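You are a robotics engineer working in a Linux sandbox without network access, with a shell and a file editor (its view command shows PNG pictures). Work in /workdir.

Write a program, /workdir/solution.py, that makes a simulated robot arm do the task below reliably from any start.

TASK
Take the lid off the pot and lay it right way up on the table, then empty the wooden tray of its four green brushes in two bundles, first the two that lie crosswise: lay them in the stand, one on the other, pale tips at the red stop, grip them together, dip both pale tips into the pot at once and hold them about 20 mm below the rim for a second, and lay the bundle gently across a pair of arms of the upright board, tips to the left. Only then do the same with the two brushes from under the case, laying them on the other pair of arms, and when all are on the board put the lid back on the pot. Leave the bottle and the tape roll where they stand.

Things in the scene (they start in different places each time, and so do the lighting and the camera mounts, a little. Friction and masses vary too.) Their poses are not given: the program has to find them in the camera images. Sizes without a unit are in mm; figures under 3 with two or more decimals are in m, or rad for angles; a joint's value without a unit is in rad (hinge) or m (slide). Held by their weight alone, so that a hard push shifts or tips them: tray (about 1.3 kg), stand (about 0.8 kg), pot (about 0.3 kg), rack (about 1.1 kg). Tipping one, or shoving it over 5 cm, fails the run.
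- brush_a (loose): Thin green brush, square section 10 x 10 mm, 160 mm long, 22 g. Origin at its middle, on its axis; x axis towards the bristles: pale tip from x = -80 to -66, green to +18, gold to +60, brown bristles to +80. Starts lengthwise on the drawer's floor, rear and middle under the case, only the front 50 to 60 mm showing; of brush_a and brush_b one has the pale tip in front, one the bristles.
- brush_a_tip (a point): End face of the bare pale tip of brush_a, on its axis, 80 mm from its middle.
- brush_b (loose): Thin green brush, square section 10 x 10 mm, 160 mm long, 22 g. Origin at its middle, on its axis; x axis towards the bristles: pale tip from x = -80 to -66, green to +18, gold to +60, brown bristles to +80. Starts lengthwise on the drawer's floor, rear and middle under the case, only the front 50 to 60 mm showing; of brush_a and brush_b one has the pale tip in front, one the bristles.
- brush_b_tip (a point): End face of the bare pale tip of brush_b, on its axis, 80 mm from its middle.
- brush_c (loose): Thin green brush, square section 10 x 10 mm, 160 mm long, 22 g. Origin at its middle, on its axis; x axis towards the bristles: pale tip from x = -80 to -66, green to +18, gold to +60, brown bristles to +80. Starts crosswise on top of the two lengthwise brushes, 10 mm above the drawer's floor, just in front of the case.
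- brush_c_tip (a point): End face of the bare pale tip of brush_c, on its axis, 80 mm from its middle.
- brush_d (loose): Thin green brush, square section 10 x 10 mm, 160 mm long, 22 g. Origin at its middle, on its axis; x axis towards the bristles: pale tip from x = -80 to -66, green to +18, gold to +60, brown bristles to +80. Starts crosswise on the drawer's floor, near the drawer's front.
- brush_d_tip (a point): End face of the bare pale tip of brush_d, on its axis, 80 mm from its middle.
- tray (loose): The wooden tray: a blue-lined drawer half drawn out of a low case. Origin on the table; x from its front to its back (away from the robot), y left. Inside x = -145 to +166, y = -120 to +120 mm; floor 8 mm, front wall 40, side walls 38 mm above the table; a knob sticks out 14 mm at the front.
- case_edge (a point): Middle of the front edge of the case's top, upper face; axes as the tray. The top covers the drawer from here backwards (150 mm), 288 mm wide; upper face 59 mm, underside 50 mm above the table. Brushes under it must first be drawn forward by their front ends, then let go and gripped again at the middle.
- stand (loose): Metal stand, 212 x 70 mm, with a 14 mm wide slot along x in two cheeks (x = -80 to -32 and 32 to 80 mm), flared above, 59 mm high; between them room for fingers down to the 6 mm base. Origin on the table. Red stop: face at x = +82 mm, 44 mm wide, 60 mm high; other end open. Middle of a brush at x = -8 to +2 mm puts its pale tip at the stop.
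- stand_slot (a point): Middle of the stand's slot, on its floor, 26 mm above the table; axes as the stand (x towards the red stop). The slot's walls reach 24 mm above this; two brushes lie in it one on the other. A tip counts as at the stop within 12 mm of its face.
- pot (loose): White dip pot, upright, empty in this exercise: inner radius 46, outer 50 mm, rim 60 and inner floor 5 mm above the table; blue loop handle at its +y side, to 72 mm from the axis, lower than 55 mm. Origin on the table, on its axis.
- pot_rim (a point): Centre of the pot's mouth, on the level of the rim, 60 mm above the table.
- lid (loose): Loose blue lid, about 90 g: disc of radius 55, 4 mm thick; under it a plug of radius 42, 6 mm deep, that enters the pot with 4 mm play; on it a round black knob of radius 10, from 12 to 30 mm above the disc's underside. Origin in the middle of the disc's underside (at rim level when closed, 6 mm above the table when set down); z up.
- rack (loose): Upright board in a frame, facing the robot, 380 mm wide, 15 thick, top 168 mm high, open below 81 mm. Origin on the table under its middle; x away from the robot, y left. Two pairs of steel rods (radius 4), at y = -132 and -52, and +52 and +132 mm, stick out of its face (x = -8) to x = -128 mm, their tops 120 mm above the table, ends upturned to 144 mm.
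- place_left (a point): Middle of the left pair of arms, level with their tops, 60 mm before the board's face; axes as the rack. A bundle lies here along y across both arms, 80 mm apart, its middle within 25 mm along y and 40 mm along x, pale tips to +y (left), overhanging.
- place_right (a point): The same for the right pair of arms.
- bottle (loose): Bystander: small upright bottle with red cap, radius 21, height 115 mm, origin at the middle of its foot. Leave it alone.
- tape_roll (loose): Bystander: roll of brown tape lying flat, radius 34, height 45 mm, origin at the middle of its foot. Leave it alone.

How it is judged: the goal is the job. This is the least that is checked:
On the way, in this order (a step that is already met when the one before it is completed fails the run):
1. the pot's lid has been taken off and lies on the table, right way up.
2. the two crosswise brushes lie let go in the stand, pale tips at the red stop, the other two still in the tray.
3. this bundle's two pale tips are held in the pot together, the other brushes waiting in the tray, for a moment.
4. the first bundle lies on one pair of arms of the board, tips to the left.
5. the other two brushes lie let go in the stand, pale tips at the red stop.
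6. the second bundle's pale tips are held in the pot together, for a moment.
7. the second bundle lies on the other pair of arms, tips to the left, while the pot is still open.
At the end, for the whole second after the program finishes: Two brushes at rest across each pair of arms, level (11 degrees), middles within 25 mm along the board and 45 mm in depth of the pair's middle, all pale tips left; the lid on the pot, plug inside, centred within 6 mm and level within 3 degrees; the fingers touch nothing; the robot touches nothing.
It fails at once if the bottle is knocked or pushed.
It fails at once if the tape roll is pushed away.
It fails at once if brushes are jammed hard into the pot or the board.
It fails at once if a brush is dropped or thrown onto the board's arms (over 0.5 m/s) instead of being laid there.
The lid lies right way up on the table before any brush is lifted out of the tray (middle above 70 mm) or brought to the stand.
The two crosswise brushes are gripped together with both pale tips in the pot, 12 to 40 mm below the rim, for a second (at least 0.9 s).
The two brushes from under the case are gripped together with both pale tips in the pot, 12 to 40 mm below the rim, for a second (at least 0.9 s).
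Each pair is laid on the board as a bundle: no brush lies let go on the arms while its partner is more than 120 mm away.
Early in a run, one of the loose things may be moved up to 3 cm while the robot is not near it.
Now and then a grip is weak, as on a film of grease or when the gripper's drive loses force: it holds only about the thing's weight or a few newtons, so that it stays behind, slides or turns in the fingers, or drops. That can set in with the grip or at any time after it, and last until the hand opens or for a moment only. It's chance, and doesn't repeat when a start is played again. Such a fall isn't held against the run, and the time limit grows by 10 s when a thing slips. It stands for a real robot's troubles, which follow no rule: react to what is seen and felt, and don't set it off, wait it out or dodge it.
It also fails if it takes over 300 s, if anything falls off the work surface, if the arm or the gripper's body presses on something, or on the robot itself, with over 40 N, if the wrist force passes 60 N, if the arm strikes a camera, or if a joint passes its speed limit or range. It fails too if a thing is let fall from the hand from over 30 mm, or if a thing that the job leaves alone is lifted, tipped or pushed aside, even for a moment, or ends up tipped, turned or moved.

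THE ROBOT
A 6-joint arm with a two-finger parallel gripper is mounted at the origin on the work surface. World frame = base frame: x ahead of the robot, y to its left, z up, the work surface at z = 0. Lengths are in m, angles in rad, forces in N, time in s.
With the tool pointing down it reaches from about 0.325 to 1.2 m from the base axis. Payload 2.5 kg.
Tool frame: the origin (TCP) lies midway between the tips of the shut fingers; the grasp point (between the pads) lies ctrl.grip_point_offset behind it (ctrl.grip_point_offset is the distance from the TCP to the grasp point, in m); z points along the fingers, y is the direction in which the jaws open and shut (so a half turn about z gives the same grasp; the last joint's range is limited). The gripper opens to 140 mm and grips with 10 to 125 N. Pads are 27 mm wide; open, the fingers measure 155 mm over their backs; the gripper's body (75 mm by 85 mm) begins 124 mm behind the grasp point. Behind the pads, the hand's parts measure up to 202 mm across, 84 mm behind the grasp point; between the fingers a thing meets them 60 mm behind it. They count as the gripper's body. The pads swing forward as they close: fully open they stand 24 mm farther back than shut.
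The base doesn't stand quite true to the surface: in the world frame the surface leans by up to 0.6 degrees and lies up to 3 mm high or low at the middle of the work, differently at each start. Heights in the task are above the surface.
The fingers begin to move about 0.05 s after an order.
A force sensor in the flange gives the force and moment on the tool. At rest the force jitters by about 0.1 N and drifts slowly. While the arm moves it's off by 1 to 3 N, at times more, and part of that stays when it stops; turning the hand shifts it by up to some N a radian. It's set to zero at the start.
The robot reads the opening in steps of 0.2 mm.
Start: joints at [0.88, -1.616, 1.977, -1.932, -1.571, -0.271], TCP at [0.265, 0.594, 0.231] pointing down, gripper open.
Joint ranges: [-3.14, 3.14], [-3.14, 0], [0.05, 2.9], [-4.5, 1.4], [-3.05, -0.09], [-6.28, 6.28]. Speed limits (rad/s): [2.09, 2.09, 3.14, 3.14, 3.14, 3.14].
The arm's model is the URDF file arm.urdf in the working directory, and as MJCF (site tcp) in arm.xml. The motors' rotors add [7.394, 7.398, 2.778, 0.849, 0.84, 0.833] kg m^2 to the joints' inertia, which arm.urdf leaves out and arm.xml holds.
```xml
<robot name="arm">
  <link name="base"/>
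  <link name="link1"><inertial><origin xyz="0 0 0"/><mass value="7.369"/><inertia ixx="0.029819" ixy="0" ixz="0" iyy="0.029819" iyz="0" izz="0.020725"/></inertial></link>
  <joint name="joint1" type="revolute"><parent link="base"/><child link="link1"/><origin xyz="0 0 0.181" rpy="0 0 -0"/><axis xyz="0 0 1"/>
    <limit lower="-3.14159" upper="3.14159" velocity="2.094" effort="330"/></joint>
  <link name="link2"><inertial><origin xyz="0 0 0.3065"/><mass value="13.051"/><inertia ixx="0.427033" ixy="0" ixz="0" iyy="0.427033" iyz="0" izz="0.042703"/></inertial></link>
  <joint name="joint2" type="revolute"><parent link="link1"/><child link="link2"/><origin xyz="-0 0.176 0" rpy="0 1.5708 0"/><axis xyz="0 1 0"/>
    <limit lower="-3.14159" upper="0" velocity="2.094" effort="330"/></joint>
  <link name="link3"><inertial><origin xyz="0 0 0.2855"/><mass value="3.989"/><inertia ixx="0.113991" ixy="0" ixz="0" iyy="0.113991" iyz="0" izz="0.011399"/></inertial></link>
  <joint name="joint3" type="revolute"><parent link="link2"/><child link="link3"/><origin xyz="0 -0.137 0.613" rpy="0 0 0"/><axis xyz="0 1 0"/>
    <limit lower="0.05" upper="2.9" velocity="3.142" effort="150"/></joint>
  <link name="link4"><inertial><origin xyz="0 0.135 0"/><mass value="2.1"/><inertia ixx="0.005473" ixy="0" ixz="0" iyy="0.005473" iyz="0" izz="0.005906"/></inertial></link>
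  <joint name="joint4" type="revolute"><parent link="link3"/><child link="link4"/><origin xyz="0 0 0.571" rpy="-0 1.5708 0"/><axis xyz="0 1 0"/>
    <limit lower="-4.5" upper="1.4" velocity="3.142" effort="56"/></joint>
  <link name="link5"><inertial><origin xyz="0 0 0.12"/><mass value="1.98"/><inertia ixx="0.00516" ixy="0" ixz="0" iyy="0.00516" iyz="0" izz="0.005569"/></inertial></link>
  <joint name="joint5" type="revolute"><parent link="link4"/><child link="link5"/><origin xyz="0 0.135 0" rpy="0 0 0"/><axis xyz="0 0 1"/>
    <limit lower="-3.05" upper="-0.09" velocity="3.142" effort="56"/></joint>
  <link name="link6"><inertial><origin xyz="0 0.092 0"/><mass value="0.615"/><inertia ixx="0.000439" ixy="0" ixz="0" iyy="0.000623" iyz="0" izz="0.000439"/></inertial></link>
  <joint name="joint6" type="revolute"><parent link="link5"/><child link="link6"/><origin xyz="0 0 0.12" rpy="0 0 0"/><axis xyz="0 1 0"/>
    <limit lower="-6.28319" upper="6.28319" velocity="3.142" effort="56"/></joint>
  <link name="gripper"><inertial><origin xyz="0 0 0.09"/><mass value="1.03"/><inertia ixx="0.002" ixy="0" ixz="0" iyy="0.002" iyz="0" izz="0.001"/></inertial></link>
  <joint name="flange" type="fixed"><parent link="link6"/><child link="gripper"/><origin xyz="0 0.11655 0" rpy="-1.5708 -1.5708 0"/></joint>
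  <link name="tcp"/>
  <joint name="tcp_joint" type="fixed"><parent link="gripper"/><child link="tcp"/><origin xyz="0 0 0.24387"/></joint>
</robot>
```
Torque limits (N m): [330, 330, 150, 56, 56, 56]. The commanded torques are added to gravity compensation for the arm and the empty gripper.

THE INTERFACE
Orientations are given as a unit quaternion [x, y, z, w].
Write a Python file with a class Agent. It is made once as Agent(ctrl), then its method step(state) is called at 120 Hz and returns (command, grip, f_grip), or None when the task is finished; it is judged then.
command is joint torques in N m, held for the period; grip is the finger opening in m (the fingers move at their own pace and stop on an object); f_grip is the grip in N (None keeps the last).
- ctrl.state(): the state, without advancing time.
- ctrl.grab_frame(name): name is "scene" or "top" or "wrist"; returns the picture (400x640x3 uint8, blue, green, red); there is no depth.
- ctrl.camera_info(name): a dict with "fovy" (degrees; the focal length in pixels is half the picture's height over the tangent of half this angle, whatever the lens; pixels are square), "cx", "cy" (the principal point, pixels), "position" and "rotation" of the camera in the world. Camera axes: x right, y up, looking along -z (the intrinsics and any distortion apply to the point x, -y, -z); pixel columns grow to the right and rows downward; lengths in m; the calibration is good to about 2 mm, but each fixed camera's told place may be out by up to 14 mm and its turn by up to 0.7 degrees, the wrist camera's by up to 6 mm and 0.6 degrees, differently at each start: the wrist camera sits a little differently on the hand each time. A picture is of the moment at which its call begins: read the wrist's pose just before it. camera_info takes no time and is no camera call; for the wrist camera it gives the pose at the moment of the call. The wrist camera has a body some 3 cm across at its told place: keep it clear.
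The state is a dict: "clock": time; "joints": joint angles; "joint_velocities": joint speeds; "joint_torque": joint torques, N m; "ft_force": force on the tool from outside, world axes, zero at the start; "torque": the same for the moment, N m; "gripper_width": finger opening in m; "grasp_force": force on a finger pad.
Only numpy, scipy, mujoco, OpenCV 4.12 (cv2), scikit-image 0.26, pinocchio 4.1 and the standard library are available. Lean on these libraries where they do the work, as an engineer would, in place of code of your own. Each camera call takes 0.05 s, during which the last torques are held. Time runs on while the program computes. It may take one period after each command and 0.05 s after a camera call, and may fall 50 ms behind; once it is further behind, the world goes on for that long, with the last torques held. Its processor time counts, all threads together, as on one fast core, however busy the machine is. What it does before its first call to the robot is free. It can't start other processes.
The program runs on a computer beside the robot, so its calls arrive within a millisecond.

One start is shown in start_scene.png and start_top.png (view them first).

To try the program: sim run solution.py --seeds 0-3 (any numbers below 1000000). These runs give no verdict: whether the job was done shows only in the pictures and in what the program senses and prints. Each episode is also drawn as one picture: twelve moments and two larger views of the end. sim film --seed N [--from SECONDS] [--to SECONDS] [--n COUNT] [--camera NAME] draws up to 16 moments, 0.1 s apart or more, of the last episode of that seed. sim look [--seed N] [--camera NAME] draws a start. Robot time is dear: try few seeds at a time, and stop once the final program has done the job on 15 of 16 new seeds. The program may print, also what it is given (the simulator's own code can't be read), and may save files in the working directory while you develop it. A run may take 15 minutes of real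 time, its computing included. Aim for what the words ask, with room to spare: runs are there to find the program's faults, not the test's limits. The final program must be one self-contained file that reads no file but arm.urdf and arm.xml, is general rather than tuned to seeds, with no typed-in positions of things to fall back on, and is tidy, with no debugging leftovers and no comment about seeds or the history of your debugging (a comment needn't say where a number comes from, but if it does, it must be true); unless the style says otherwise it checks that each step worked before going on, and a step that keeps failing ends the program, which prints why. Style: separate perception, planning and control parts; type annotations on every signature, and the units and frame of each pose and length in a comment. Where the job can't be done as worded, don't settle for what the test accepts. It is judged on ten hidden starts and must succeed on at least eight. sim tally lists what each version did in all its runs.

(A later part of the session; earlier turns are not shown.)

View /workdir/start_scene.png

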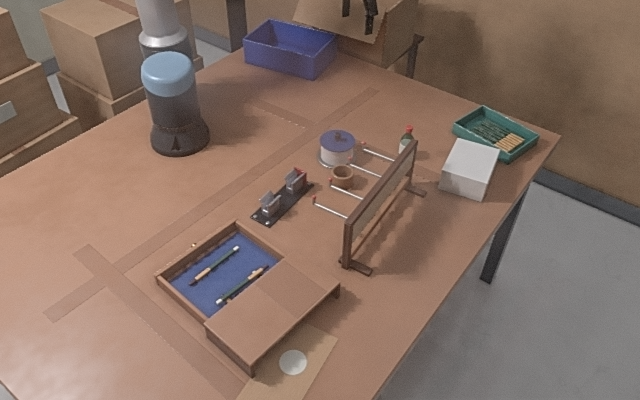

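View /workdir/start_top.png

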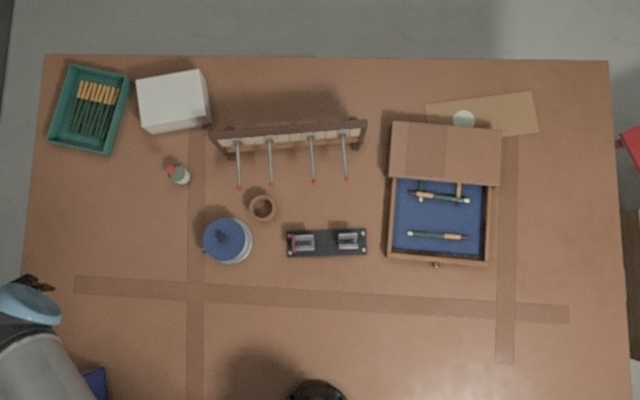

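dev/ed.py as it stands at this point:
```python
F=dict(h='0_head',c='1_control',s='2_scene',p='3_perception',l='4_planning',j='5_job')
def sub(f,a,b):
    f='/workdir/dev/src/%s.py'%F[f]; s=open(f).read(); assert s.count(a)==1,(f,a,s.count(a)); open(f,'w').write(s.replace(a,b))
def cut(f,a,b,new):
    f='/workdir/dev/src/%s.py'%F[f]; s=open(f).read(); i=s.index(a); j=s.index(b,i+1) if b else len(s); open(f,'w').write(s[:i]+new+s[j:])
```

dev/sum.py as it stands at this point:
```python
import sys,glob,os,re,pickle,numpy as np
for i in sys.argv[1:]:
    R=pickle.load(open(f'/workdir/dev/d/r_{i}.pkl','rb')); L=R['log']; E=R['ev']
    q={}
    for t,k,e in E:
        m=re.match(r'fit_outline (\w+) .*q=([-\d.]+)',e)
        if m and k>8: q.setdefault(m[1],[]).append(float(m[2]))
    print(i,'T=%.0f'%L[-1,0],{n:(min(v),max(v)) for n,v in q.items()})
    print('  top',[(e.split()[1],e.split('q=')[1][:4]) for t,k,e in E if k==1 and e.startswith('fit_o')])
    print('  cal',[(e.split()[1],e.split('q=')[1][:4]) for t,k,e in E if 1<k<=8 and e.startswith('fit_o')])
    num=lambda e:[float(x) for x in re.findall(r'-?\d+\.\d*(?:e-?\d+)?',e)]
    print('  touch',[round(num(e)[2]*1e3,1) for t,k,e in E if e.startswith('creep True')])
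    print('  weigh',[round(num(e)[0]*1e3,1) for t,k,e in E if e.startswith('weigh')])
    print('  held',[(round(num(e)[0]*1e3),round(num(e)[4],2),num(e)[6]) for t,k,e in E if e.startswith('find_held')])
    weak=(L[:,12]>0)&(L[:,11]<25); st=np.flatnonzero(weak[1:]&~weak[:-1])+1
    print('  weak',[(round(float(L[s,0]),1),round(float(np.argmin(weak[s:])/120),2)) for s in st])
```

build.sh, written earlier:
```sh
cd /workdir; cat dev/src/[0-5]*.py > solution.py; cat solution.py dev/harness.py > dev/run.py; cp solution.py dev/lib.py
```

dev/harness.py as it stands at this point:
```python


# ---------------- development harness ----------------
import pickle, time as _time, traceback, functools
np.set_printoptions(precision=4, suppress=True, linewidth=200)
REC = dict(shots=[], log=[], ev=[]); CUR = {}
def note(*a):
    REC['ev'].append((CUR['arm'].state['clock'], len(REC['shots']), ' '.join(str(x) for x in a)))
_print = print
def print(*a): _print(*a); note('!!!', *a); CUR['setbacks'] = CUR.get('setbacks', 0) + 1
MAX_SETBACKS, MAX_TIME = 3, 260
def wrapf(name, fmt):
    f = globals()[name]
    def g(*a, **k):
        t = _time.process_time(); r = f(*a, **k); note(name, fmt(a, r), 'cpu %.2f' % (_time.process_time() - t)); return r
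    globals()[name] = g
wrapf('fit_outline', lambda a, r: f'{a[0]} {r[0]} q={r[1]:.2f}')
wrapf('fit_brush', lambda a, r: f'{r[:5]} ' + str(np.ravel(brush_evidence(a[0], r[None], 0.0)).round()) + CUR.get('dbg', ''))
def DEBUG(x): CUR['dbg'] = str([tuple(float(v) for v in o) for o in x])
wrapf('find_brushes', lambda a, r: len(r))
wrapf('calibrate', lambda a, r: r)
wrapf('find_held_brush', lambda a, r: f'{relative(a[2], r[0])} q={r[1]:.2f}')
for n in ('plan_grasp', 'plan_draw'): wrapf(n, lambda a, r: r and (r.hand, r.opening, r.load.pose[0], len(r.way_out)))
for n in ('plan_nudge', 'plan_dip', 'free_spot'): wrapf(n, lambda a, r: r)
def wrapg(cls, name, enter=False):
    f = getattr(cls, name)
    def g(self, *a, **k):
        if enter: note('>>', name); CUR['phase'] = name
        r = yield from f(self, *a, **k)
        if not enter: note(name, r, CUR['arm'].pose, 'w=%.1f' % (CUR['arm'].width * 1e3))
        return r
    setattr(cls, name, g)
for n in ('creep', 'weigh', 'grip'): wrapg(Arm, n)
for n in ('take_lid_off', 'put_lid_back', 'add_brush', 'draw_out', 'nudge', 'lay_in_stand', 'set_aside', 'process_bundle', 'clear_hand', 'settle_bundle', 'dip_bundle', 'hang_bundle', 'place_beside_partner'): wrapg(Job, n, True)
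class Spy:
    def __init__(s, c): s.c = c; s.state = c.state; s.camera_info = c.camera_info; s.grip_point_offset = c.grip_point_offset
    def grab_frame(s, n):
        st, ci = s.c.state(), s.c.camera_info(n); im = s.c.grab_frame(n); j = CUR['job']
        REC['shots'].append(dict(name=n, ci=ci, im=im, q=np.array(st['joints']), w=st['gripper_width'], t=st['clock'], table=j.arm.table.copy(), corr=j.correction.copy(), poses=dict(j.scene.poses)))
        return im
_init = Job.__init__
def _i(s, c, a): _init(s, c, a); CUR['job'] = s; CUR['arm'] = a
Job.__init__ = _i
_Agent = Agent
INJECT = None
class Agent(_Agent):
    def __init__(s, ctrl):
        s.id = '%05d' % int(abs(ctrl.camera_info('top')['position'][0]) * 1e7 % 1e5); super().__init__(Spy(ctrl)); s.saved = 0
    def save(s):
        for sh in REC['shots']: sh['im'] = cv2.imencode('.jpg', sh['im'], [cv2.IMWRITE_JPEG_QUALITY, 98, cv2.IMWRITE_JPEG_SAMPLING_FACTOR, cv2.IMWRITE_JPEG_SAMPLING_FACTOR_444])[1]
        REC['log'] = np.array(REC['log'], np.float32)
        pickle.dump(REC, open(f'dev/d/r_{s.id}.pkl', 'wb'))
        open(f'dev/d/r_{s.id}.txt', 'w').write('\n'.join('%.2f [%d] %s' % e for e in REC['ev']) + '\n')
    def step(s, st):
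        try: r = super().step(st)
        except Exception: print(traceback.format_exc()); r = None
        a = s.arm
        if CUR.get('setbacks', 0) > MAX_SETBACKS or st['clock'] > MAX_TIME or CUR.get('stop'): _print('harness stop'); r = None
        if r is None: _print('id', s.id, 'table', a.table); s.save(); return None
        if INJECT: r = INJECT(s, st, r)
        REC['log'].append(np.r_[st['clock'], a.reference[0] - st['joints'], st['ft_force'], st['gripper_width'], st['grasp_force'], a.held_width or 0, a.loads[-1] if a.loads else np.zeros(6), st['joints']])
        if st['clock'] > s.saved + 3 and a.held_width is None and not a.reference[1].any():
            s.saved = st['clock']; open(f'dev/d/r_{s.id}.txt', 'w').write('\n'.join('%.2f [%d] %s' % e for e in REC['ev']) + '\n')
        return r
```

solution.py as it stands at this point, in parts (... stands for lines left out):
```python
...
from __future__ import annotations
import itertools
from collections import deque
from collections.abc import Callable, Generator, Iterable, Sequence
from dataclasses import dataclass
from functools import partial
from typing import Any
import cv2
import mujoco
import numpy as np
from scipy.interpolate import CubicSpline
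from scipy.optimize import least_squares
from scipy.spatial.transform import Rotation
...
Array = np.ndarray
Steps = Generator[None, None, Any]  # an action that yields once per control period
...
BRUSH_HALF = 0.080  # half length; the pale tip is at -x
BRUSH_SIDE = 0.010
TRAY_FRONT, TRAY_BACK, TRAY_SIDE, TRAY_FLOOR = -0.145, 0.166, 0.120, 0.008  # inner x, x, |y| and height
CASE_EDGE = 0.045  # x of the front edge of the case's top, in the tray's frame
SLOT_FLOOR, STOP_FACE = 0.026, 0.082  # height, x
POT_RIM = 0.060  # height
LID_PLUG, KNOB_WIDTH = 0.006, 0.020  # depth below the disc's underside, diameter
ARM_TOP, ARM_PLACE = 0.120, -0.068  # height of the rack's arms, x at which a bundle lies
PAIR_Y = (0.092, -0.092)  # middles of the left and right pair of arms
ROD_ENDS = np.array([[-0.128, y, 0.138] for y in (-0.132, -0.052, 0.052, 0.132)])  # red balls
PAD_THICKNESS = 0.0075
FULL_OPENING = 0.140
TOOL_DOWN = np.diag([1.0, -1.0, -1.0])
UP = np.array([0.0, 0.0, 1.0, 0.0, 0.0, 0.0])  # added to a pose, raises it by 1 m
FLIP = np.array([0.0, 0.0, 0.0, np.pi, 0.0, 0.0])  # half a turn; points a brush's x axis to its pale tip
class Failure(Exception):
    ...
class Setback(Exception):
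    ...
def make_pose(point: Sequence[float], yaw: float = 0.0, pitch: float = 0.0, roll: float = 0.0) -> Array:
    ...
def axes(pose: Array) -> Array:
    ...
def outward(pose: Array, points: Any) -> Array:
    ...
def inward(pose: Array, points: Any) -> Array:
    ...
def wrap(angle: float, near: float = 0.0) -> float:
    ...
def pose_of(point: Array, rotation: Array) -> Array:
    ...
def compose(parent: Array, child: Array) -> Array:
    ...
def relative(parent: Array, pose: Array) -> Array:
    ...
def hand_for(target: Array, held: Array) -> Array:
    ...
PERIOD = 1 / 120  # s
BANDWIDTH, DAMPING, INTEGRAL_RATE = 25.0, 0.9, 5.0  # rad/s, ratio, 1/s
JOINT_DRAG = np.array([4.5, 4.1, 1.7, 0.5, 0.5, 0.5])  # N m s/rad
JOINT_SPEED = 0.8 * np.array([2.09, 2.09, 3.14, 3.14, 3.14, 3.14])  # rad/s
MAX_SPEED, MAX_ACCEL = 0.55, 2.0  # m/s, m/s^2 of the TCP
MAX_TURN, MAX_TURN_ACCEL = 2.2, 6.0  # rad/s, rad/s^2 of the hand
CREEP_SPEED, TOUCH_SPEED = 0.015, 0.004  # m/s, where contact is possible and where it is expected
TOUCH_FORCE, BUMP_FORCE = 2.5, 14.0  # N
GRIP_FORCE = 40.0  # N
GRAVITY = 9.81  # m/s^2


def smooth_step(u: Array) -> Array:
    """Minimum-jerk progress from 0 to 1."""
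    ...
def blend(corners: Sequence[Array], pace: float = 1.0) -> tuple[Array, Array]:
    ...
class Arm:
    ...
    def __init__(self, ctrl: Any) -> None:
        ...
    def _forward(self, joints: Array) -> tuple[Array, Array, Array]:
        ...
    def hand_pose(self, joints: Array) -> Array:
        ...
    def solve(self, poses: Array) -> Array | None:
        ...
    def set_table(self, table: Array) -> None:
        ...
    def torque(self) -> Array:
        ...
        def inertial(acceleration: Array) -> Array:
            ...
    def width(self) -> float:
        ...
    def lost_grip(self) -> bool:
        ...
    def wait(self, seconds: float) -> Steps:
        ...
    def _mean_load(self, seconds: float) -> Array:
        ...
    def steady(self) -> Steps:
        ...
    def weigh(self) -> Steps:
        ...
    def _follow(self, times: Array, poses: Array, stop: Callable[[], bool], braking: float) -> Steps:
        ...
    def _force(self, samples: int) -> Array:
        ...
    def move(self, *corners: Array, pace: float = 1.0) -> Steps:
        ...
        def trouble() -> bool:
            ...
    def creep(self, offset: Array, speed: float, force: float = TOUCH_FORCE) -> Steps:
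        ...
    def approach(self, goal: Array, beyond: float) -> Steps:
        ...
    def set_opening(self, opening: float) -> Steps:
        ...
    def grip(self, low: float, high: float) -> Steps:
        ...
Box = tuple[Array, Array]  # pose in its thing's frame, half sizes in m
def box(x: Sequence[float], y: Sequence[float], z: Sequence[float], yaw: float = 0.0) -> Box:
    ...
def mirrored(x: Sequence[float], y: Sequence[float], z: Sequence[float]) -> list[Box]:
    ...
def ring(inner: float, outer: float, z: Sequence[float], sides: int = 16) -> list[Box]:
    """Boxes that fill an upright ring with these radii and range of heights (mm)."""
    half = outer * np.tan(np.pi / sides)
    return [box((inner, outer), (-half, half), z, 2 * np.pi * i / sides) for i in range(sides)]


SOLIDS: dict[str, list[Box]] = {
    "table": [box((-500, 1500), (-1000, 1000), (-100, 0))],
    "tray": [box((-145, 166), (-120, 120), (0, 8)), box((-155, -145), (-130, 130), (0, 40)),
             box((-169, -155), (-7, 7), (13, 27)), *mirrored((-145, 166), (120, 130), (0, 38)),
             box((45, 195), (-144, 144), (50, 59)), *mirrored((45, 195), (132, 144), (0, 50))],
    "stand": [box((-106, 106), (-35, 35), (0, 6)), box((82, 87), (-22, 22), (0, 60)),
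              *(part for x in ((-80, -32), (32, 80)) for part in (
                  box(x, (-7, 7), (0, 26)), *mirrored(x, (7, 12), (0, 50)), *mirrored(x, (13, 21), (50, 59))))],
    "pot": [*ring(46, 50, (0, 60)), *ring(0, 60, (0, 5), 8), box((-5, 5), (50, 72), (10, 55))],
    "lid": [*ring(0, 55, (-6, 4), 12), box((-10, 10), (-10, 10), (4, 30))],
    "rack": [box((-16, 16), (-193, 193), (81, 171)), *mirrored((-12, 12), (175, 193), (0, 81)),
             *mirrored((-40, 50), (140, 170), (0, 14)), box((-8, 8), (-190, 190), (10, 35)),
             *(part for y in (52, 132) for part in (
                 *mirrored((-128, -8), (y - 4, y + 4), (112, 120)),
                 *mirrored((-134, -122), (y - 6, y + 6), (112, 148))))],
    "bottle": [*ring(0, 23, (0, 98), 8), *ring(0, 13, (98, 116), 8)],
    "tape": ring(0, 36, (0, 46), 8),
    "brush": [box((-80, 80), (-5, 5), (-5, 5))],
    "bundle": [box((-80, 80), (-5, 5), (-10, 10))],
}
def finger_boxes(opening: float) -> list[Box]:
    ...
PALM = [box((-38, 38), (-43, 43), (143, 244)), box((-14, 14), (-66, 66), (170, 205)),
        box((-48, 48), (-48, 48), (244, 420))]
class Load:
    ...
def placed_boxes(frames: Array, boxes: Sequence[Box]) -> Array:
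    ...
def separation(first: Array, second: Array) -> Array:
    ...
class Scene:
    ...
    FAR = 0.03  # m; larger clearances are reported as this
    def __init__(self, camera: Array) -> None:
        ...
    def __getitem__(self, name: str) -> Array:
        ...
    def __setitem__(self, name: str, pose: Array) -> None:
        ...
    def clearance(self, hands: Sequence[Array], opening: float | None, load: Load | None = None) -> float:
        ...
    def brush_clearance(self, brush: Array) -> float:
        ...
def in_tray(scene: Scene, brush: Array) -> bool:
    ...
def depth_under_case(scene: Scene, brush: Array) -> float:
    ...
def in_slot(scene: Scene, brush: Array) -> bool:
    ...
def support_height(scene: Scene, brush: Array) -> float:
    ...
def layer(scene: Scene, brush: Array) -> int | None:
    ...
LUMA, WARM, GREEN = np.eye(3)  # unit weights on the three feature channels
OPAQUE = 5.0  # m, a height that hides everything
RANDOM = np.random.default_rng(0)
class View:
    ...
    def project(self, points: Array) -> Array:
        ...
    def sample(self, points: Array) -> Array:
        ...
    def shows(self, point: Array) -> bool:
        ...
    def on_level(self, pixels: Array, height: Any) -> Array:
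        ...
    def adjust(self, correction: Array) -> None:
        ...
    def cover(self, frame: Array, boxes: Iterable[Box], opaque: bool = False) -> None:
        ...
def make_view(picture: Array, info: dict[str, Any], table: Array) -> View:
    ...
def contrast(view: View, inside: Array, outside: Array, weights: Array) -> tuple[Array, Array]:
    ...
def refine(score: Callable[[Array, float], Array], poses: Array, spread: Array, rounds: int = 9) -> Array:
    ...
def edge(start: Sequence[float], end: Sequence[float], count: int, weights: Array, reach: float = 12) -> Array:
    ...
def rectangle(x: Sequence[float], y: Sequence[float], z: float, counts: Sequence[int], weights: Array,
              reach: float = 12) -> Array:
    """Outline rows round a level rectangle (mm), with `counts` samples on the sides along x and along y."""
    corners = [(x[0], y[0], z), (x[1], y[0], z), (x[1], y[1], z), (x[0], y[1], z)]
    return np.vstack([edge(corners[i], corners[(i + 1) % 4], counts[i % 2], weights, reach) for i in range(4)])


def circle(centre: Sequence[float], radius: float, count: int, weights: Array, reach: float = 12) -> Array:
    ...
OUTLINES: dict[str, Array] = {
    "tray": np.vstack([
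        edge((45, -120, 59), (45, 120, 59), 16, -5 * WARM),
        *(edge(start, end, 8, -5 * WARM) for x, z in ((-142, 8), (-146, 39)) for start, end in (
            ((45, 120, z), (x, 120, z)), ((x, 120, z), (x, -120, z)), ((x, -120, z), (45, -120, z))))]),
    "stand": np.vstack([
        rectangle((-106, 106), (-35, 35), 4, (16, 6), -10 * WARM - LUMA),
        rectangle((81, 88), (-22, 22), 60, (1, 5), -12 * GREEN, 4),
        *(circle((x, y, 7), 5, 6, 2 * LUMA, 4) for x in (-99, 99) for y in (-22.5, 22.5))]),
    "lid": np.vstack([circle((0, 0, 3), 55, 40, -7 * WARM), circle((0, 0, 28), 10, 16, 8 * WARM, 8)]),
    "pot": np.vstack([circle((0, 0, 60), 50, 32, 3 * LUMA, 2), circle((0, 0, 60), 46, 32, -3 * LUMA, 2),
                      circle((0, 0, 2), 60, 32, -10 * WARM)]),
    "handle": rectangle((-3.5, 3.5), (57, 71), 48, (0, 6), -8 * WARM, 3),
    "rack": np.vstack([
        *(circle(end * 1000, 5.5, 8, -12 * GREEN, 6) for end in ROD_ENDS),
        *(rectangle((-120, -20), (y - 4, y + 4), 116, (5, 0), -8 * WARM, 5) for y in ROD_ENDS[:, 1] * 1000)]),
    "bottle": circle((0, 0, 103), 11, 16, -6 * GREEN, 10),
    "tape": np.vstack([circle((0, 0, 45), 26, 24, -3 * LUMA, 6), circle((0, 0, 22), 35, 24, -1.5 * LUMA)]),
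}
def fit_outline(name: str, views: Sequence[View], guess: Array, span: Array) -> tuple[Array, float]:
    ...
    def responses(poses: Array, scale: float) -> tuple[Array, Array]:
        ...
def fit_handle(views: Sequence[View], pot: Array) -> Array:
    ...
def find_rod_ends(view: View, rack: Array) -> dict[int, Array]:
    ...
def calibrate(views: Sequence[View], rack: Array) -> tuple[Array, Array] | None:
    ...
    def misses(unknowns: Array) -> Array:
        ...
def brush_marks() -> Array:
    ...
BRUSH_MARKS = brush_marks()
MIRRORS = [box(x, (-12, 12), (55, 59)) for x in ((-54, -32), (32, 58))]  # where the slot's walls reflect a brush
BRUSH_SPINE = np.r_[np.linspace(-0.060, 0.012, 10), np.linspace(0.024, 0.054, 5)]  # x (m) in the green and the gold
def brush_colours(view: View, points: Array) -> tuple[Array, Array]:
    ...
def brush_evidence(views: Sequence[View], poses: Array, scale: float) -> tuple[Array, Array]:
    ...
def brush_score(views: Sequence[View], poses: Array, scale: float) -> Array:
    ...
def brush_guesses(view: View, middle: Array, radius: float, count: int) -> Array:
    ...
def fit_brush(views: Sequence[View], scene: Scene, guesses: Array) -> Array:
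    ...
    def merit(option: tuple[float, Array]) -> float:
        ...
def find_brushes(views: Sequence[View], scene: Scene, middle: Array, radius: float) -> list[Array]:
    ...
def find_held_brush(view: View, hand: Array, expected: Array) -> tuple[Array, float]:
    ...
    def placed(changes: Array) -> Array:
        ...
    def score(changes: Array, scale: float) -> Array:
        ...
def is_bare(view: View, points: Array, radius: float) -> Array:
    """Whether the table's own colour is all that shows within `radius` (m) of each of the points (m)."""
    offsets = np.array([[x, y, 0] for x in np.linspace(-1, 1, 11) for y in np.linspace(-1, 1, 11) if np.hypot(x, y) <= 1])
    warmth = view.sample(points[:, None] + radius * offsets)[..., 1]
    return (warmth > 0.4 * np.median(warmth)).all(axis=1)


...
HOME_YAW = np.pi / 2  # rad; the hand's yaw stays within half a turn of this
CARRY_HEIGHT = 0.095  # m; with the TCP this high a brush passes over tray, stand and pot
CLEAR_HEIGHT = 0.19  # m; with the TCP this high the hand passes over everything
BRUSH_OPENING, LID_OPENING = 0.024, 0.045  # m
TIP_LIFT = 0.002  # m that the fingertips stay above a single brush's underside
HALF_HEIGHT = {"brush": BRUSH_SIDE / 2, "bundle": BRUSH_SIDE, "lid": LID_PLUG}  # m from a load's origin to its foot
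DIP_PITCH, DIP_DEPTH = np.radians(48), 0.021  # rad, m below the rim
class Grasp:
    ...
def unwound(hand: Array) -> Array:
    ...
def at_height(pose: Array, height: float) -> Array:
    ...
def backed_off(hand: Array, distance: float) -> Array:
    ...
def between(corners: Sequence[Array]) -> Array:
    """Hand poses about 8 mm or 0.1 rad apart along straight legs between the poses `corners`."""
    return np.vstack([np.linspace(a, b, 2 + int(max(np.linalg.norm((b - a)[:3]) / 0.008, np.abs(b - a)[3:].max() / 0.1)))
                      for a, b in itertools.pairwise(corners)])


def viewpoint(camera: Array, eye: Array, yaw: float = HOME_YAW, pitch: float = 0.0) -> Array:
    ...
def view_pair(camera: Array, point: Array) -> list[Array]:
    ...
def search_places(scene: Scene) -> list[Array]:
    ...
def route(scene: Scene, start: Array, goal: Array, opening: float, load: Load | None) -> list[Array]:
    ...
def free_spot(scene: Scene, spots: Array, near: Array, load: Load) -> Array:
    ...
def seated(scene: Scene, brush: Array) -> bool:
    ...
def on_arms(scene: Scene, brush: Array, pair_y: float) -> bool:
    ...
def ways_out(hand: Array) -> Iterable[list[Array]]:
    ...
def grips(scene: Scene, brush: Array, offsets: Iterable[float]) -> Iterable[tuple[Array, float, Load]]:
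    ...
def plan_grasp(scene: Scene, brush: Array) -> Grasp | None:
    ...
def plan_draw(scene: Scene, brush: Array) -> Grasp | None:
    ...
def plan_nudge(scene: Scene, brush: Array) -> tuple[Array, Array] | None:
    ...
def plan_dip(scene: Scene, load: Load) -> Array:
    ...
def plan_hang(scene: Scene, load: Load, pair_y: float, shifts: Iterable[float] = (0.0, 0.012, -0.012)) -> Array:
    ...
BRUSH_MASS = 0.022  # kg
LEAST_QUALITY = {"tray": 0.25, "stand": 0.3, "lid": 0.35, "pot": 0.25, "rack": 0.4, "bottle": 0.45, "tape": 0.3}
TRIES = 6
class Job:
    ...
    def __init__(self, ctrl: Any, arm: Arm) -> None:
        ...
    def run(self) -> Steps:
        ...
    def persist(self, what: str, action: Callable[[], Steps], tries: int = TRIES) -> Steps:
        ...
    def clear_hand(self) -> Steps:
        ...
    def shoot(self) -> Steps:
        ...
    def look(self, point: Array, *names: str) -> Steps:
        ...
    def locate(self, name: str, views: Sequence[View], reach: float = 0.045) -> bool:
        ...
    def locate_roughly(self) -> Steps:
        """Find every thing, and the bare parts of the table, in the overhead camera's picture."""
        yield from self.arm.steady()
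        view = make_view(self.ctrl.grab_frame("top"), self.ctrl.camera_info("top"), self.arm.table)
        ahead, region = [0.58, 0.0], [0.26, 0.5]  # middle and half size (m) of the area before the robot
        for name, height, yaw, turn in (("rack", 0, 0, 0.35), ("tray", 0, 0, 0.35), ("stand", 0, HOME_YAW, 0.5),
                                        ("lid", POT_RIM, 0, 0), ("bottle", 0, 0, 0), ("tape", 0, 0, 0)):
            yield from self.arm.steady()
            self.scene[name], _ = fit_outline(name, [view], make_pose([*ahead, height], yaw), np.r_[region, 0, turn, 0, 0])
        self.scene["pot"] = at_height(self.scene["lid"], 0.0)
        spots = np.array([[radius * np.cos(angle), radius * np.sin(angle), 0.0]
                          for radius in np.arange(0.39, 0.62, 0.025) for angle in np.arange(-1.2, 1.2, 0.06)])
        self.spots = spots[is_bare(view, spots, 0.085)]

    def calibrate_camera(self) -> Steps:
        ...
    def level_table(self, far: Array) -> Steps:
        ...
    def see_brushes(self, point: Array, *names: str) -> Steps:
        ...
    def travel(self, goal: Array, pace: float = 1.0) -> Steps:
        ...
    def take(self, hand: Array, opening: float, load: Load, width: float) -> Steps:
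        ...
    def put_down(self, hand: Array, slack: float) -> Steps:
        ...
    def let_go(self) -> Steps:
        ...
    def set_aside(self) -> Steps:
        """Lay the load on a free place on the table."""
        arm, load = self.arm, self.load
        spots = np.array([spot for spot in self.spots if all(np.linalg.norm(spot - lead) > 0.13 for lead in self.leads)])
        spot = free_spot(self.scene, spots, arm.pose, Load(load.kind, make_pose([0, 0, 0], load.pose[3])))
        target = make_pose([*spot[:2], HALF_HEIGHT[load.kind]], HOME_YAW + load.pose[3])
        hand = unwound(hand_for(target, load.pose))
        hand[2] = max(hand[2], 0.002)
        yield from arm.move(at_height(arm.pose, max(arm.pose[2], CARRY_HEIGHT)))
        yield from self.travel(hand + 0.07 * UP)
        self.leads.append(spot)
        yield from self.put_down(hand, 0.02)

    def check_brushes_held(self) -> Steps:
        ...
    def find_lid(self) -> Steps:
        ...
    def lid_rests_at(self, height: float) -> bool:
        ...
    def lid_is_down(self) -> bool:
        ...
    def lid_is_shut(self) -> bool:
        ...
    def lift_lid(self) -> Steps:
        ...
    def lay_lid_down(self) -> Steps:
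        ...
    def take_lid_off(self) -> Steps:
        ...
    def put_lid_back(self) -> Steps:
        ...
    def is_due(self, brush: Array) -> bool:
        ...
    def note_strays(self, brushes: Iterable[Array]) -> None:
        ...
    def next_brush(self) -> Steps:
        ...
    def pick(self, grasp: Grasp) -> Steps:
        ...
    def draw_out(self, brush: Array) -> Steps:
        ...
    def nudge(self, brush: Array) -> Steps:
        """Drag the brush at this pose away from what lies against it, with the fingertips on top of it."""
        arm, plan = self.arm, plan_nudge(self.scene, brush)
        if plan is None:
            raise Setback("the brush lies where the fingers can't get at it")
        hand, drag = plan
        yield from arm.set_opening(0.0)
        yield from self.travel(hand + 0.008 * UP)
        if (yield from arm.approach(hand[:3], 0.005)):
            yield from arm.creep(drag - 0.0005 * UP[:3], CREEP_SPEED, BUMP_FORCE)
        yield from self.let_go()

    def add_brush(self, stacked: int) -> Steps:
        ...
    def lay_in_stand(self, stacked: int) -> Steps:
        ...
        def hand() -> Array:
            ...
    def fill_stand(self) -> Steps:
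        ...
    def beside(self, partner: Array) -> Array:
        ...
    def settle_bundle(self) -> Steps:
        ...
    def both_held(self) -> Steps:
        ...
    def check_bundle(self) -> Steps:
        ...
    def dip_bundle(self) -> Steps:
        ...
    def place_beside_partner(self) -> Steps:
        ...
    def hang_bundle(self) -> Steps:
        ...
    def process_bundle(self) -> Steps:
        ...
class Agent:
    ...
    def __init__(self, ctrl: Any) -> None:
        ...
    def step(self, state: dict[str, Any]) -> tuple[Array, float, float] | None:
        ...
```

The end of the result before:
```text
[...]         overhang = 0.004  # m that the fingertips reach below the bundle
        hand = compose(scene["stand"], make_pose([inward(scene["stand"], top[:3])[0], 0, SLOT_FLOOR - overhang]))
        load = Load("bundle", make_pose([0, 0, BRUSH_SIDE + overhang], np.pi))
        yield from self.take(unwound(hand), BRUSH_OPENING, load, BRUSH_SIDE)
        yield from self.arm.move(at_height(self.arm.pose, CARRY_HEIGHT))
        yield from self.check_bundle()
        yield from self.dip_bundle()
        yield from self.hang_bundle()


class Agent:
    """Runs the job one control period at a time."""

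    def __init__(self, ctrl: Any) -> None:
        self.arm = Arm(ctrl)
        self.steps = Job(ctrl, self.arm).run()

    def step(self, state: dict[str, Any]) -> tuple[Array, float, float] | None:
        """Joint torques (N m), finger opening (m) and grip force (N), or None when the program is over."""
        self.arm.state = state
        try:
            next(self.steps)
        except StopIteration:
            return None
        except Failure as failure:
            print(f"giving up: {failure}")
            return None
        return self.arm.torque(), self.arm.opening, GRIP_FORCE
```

```bash
cd /workdir && python3 - <<'E'
import sys; sys.path.insert(0,'dev')
from ed import *
sub('c','TOUCH_FORCE, BUMP_FORCE = 2.5, 14.0  # N','TOUCH_FORCE, DRAG_FORCE, BUMP_FORCE = 2.5, 14.0, 18.0  # N')
sub('j','CREEP_SPEED, BUMP_FORCE)','CREEP_SPEED, DRAG_FORCE)')
sub('s','*mirrored((-40, 50), (140, 170), (0, 14))','*mirrored((-40, 50), (155, 190), (0, 14))')
E
sed -i 's/^MAX_SETBACKS, MAX_TIME = 3, 260/MAX_SETBACKS, MAX_TIME = 9, 297/' dev/harness.py
sh dev/build.sh; awk 'length>120{print FILENAME": "FNR": "length}' dev/src/*.py; python3 -m pyflakes solution.py 2>&1 | head
```

```text
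dev/src/3_perception.py: 364: 122
dev/src/4_planning.py: 40: 121
dev/src/5_job.py: 109: 123
dev/src/5_job.py: 203: 121
```

```bash
cd /workdir && python3 - <<'E'
import sys; sys.path.insert(0,'dev')
from ed import *
sub('p','''    offsets = np.array([[x, y, 0] for x in np.linspace(-1, 1, 11) for y in np.linspace(-1, 1, 11) if np.hypot(x, y) <= 1])
''','''    offsets = np.array([[x, y, 0] for x, y in itertools.product(np.linspace(-1, 1, 11), repeat=2)
                        if np.hypot(x, y) <= 1])
''')
sub('l','''    return np.vstack([np.linspace(a, b, 2 + int(max(np.linalg.norm((b - a)[:3]) / 0.008, np.abs(b - a)[3:].max() / 0.1)))
                      for a, b in itertools.pairwise(corners)])
''','''    return np.vstack([
        np.linspace(a, b, 2 + int(max(np.linalg.norm((b - a)[:3]) / 0.008, np.abs(b - a)[3:].max() / 0.1)))
        for a, b in itertools.pairwise(corners)])
''')
sub('j','''            self.scene[name], _ = fit_outline(name, [view], make_pose([*ahead, height], yaw), np.r_[region, 0, turn, 0, 0])
''','''            guess = make_pose([*ahead, height], yaw)
            self.scene[name], _ = fit_outline(name, [view], guess, np.r_[region, 0, turn, 0, 0])
''')
sub('j','''        spots = np.array([spot for spot in self.spots if all(np.linalg.norm(spot - lead) > 0.13 for lead in self.leads)])
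''','''        spots = self.spots[[all(np.linalg.norm(spot - lead) > 0.13 for lead in self.leads) for spot in self.spots]]
''')
E
sh dev/build.sh; awk 'length>120{print FILENAME": "FNR": "length}' solution.py; sim run dev/run.py --seeds 6-9 | tee dev/out.txt; python3 dev/sum.py $(grep -oP '^\s+id \K\d+' dev/out.txt)
```

```text
seed 6: ran (152.15 s, 5.12 s of it while the program computed)
  peaks (forces smoothed over 0.04 s; joint_speed as a share of its limit): {'wrist_N': 11.09, 'joint_speed': 0.8}
  printed:
    id 27925 table [0.     0.     0.0065 0.     0.0079 0.0016]
seed 7: ran (287.19 s, 7.42 s of it while the program computed)
  peaks (forces smoothed over 0.04 s; joint_speed as a share of its limit): {'wrist_N': 9.42, 'joint_speed': 0.8}
  printed:
    11.8 s: trying to calibrate the wrist camera: the views of the rack disagree
    78.8 s: trying to dip a bundle and lay it on the board: it slid -0 mm and turned -19 degrees in the fingers
    120.0 s: trying to dip a bundle and lay it on the board: it slid 2 mm and turned -19 degrees in the fingers
    161.1 s: trying to dip a bundle and lay it on the board: it slid 0 mm and turned -17 degrees in the fingers
    201.5 s: trying to dip a bundle and lay it on the board: it slid -1 mm and turned -18 degrees in the fingers
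    241.8 s: trying to dip a bundle and lay it on the board: it slid -0 mm and turned -18 degrees in the fingers
    282.1 s: trying to dip a bundle and lay it on the board: it slid -1 mm and turned -19 degrees in the fingers
    giving up: could not dip a bundle and lay it on the board in 6 tries
    id 60367 table [ 0.      0.     -0.001   0.     -0.0036  0.0081]
seed 8: ran (283.04 s, 7.52 s of it while the program computed)
  peaks (forces smoothed over 0.04 s; joint_speed as a share of its limit): {'wrist_N': 13.09, 'joint_speed': 0.8}
  printed:
    70.1 s: trying to dip a bundle and lay it on the board: it slid -13 mm and turned -1 degrees in the fingers
    111.3 s: trying to dip a bundle and lay it on the board: it slid -13 mm and turned 0 degrees in the fingers
    152.7 s: trying to dip a bundle and lay it on the board: it slid -12 mm and turned -0 degrees in the fingers
    194.0 s: trying to dip a bundle and lay it on the board: it slid -12 mm and turned -0 degrees in the fingers
    235.2 s: trying to dip a bundle and lay it on the board: it slid -13 mm and turned -1 degrees in the fingers
    276.7 s: trying to dip a bundle and lay it on the board: it slid -12 mm and turned -0 degrees in the fingers
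    giving up: could not dip a bundle and lay it on the board in 6 tries
    id 43220 table [ 0.      0.      0.0017 -0.      0.0042 -0.0009]
seed 9: ran (153.22 s, 5.58 s of it while the program computed)
  peaks (forces smoothed over 0.04 s; joint_speed as a share of its limit): {'wrist_N': 10.79, 'joint_speed': 0.81}
  printed:
    id 35703 table [ 0.      0.      0.003  -0.      0.0073 -0.0037]
seed 6 drawn, picture: /workdir/pics/film_24_6.png
seed 7 drawn, picture: /workdir/pics/film_24_7.png
seed 8 drawn, picture: /workdir/pics/film_24_8.png
seed 9 drawn, picture: /workdir/pics/film_24_9.png
4 run
27925 T=151 {'bottle': (0.76, 0.91), 'tape': (0.41, 0.5), 'lid': (0.75, 0.78), 'handle': (0.7, 0.72), 'stand': (0.77, 0.91), 'tray': (0.45, 0.47), 'rack': (0.78, 0.85), 'pot': (0.56, 0.57)}
  top [('rack', '0.53'), ('tray', '0.49'), ('stand', '0.70'), ('lid', '0.68'), ('bottle', '0.72'), ('tape', '0.44')]
  cal [('rack', '0.81'), ('bottle', '0.69'), ('tape', '0.44'), ('stand', '0.33'), ('lid', '0.73'), ('tray', '0.42')]
  touch [3.8, 4.7, 15.1, 28.0, 38.1, 116.1, 28.0, 38.0, 116.1, 69.1]
  weigh [43.8, 44.5, 44.8, 45.1, 43.6, 44.8, 45.0, 45.5]
  held [(0, -0.0, 0.85), (0, 0.0, 0.75), (-2, -0.16, 0.76), (2, -0.0, 0.62), (0, 0.0, 0.77), (0, 0.0, 0.72), (0, -0.0, 0.88), (0, -0.0, 0.75), (-1, -0.17, 0.77), (2, 0.0, 0.64), (0, -0.0, 0.76), (0, -0.0, 0.78)]
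  weak []
60367 T=286 {'rack': (0.8, 0.84), 'bottle': (0.63, 0.88), 'tape': (0.49, 0.61), 'stand': (0.77, 0.91), 'lid': (0.82, 0.88), 'tray': (0.4, 0.46), 'handle': (0.69, 0.72), 'pot': (0.6, 0.6)}
  top [('rack', '0.60'), ('tray', '0.57'), ('stand', '0.76'), ('lid', '0.72'), ('bottle', '0.71'), ('tape', '0.60')]
  cal [('rack', '0.84')]
  touch [-2.9, 2.2, 14.9, 28.1, 38.0, 20.9, 21.2, 38.1, 20.0, 20.3, 38.1, 17.9, 18.0, 28.2, 38.2, 19.5, 19.8, 28.1, 38.2, 19.9, 20.0, 28.1, 38.2, 20.5, 20.8]
  weigh [43.0, 44.6, 43.4, 44.7, 42.9, 44.4, 43.2, 45.0, 43.4, 43.6, 43.7, 43.9]
  held [(0, -0.07, 0.86), (-1, -0.0, 0.65), (-1, 0.03, 0.74), (0, -0.34, 0.68), (0, -0.05, 0.86), (-1, -0.0, 0.65), (-4, 0.17, 0.71), (2, -0.32, 0.73), (0, -0.06, 0.85), (-1, -0.0, 0.66), (-2, 0.05, 0.73), (0, -0.3, 0.69), (0, -0.07, 0.85), (-1, -0.0, 0.65), (-1, -0.04, 0.8), (0, -0.32, 0.7), (0, -0.07, 0.85), (-1, 0.0, 0.65), (-2, 0.05, 0.71), (0, -0.32, 0.69), (0, -0.07, 0.85), (-1, -0.0, 0.64), (-1, -0.03, 0.8), (0, -0.33, 0.69)]
  weak [(92.6, 3.17), (131.7, 5.24)]
43220 T=282 {'bottle': (0.67, 0.85), 'tape': (0.34, 0.43), 'lid': (0.85, 0.88), 'handle': (0.78, 0.8), 'stand': (0.75, 0.92), 'tray': (0.47, 0.47), 'rack': (0.83, 0.83), 'pot': (0.58, 0.59)}
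  top [('rack', '0.59'), ('tray', '0.60'), ('stand', '0.77'), ('lid', '0.75'), ('bottle', '0.74'), ('tape', '0.46')]
  cal [('rack', '0.87'), ('bottle', '0.33'), ('tape', '0.31'), ('stand', '0.69'), ('lid', '0.82'), ('tray', '0.44')]
  touch [0.9, 0.3, 15.0, 28.2, 38.1, 30.5, 30.8, 38.1, 28.1, 38.1, 28.1, 38.1, 30.7, 31.1, 38.1, 28.1, 38.1]
  weigh [43.6, 45.3, 43.7, 45.3, 43.6, 45.1, 43.7, 45.7, 43.1, 45.3, 43.4, 45.2]
  held [(0, 0.04, 0.79), (1, 0.04, 0.58), (0, -0.01, 0.77), (-13, -0.01, 0.43), (0, -0.0, 0.81), (0, 0.06, 0.6), (0, -0.0, 0.78), (-13, 0.0, 0.42), (-1, 0.04, 0.79), (1, 0.04, 0.58), (0, -0.0, 0.77), (-12, -0.0, 0.42), (0, 0.02, 0.78), (0, 0.05, 0.6), (0, -0.01, 0.76), (-12, -0.01, 0.42), (0, 0.0, 0.81), (0, 0.06, 0.59), (0, -0.0, 0.75), (-13, -0.02, 0.42), (0, 0.01, 0.8), (0, 0.05, 0.61), (0, 0.0, 0.76), (-12, -0.01, 0.43)]
  weak [(83.1, 0.12), (207.0, 0.11)]
35703 T=152 {'bottle': (0.73, 0.79), 'tape': (0.34, 0.51), 'lid': (0.8, 0.83), 'handle': (0.65, 0.7), 'stand': (0.76, 0.88), 'tray': (0.4, 0.42), 'rack': (0.73, 0.82), 'pot': (0.58, 0.58)}
  top [('rack', '0.53'), ('tray', '0.56'), ('stand', '0.76'), ('lid', '0.65'), ('bottle', '0.66'), ('tape', '0.41')]
  cal [('rack', '0.84'), ('bottle', '0.59'), ('tape', '0.44'), ('stand', '0.71'), ('lid', '0.46'), ('tray', '0.39')]
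  touch [1.9, -0.1, 15.0, 28.0, 40.4, 40.7, 116.0, 28.1, 38.1, 116.1, 69.1]
  weigh [43.5, 44.7, 45.2, 45.0, 43.2, 44.5, 46.1, 45.2]
  held [(0, 0.0, 0.87), (0, 0.0, 0.74), (-1, 0.0, 0.86), (1, 0.0, 0.44), (1, -0.01, 0.4), (-1, 0.0, 0.68), (0, 0.0, 0.87), (-1, 0.0, 0.75), (-1, -0.0, 0.87), (1, 0.0, 0.46), (1, 0.0, 0.42), (-1, 0.0, 0.76)]
  weak [(53.9, 2.27), (146.3, 3.12)]
```

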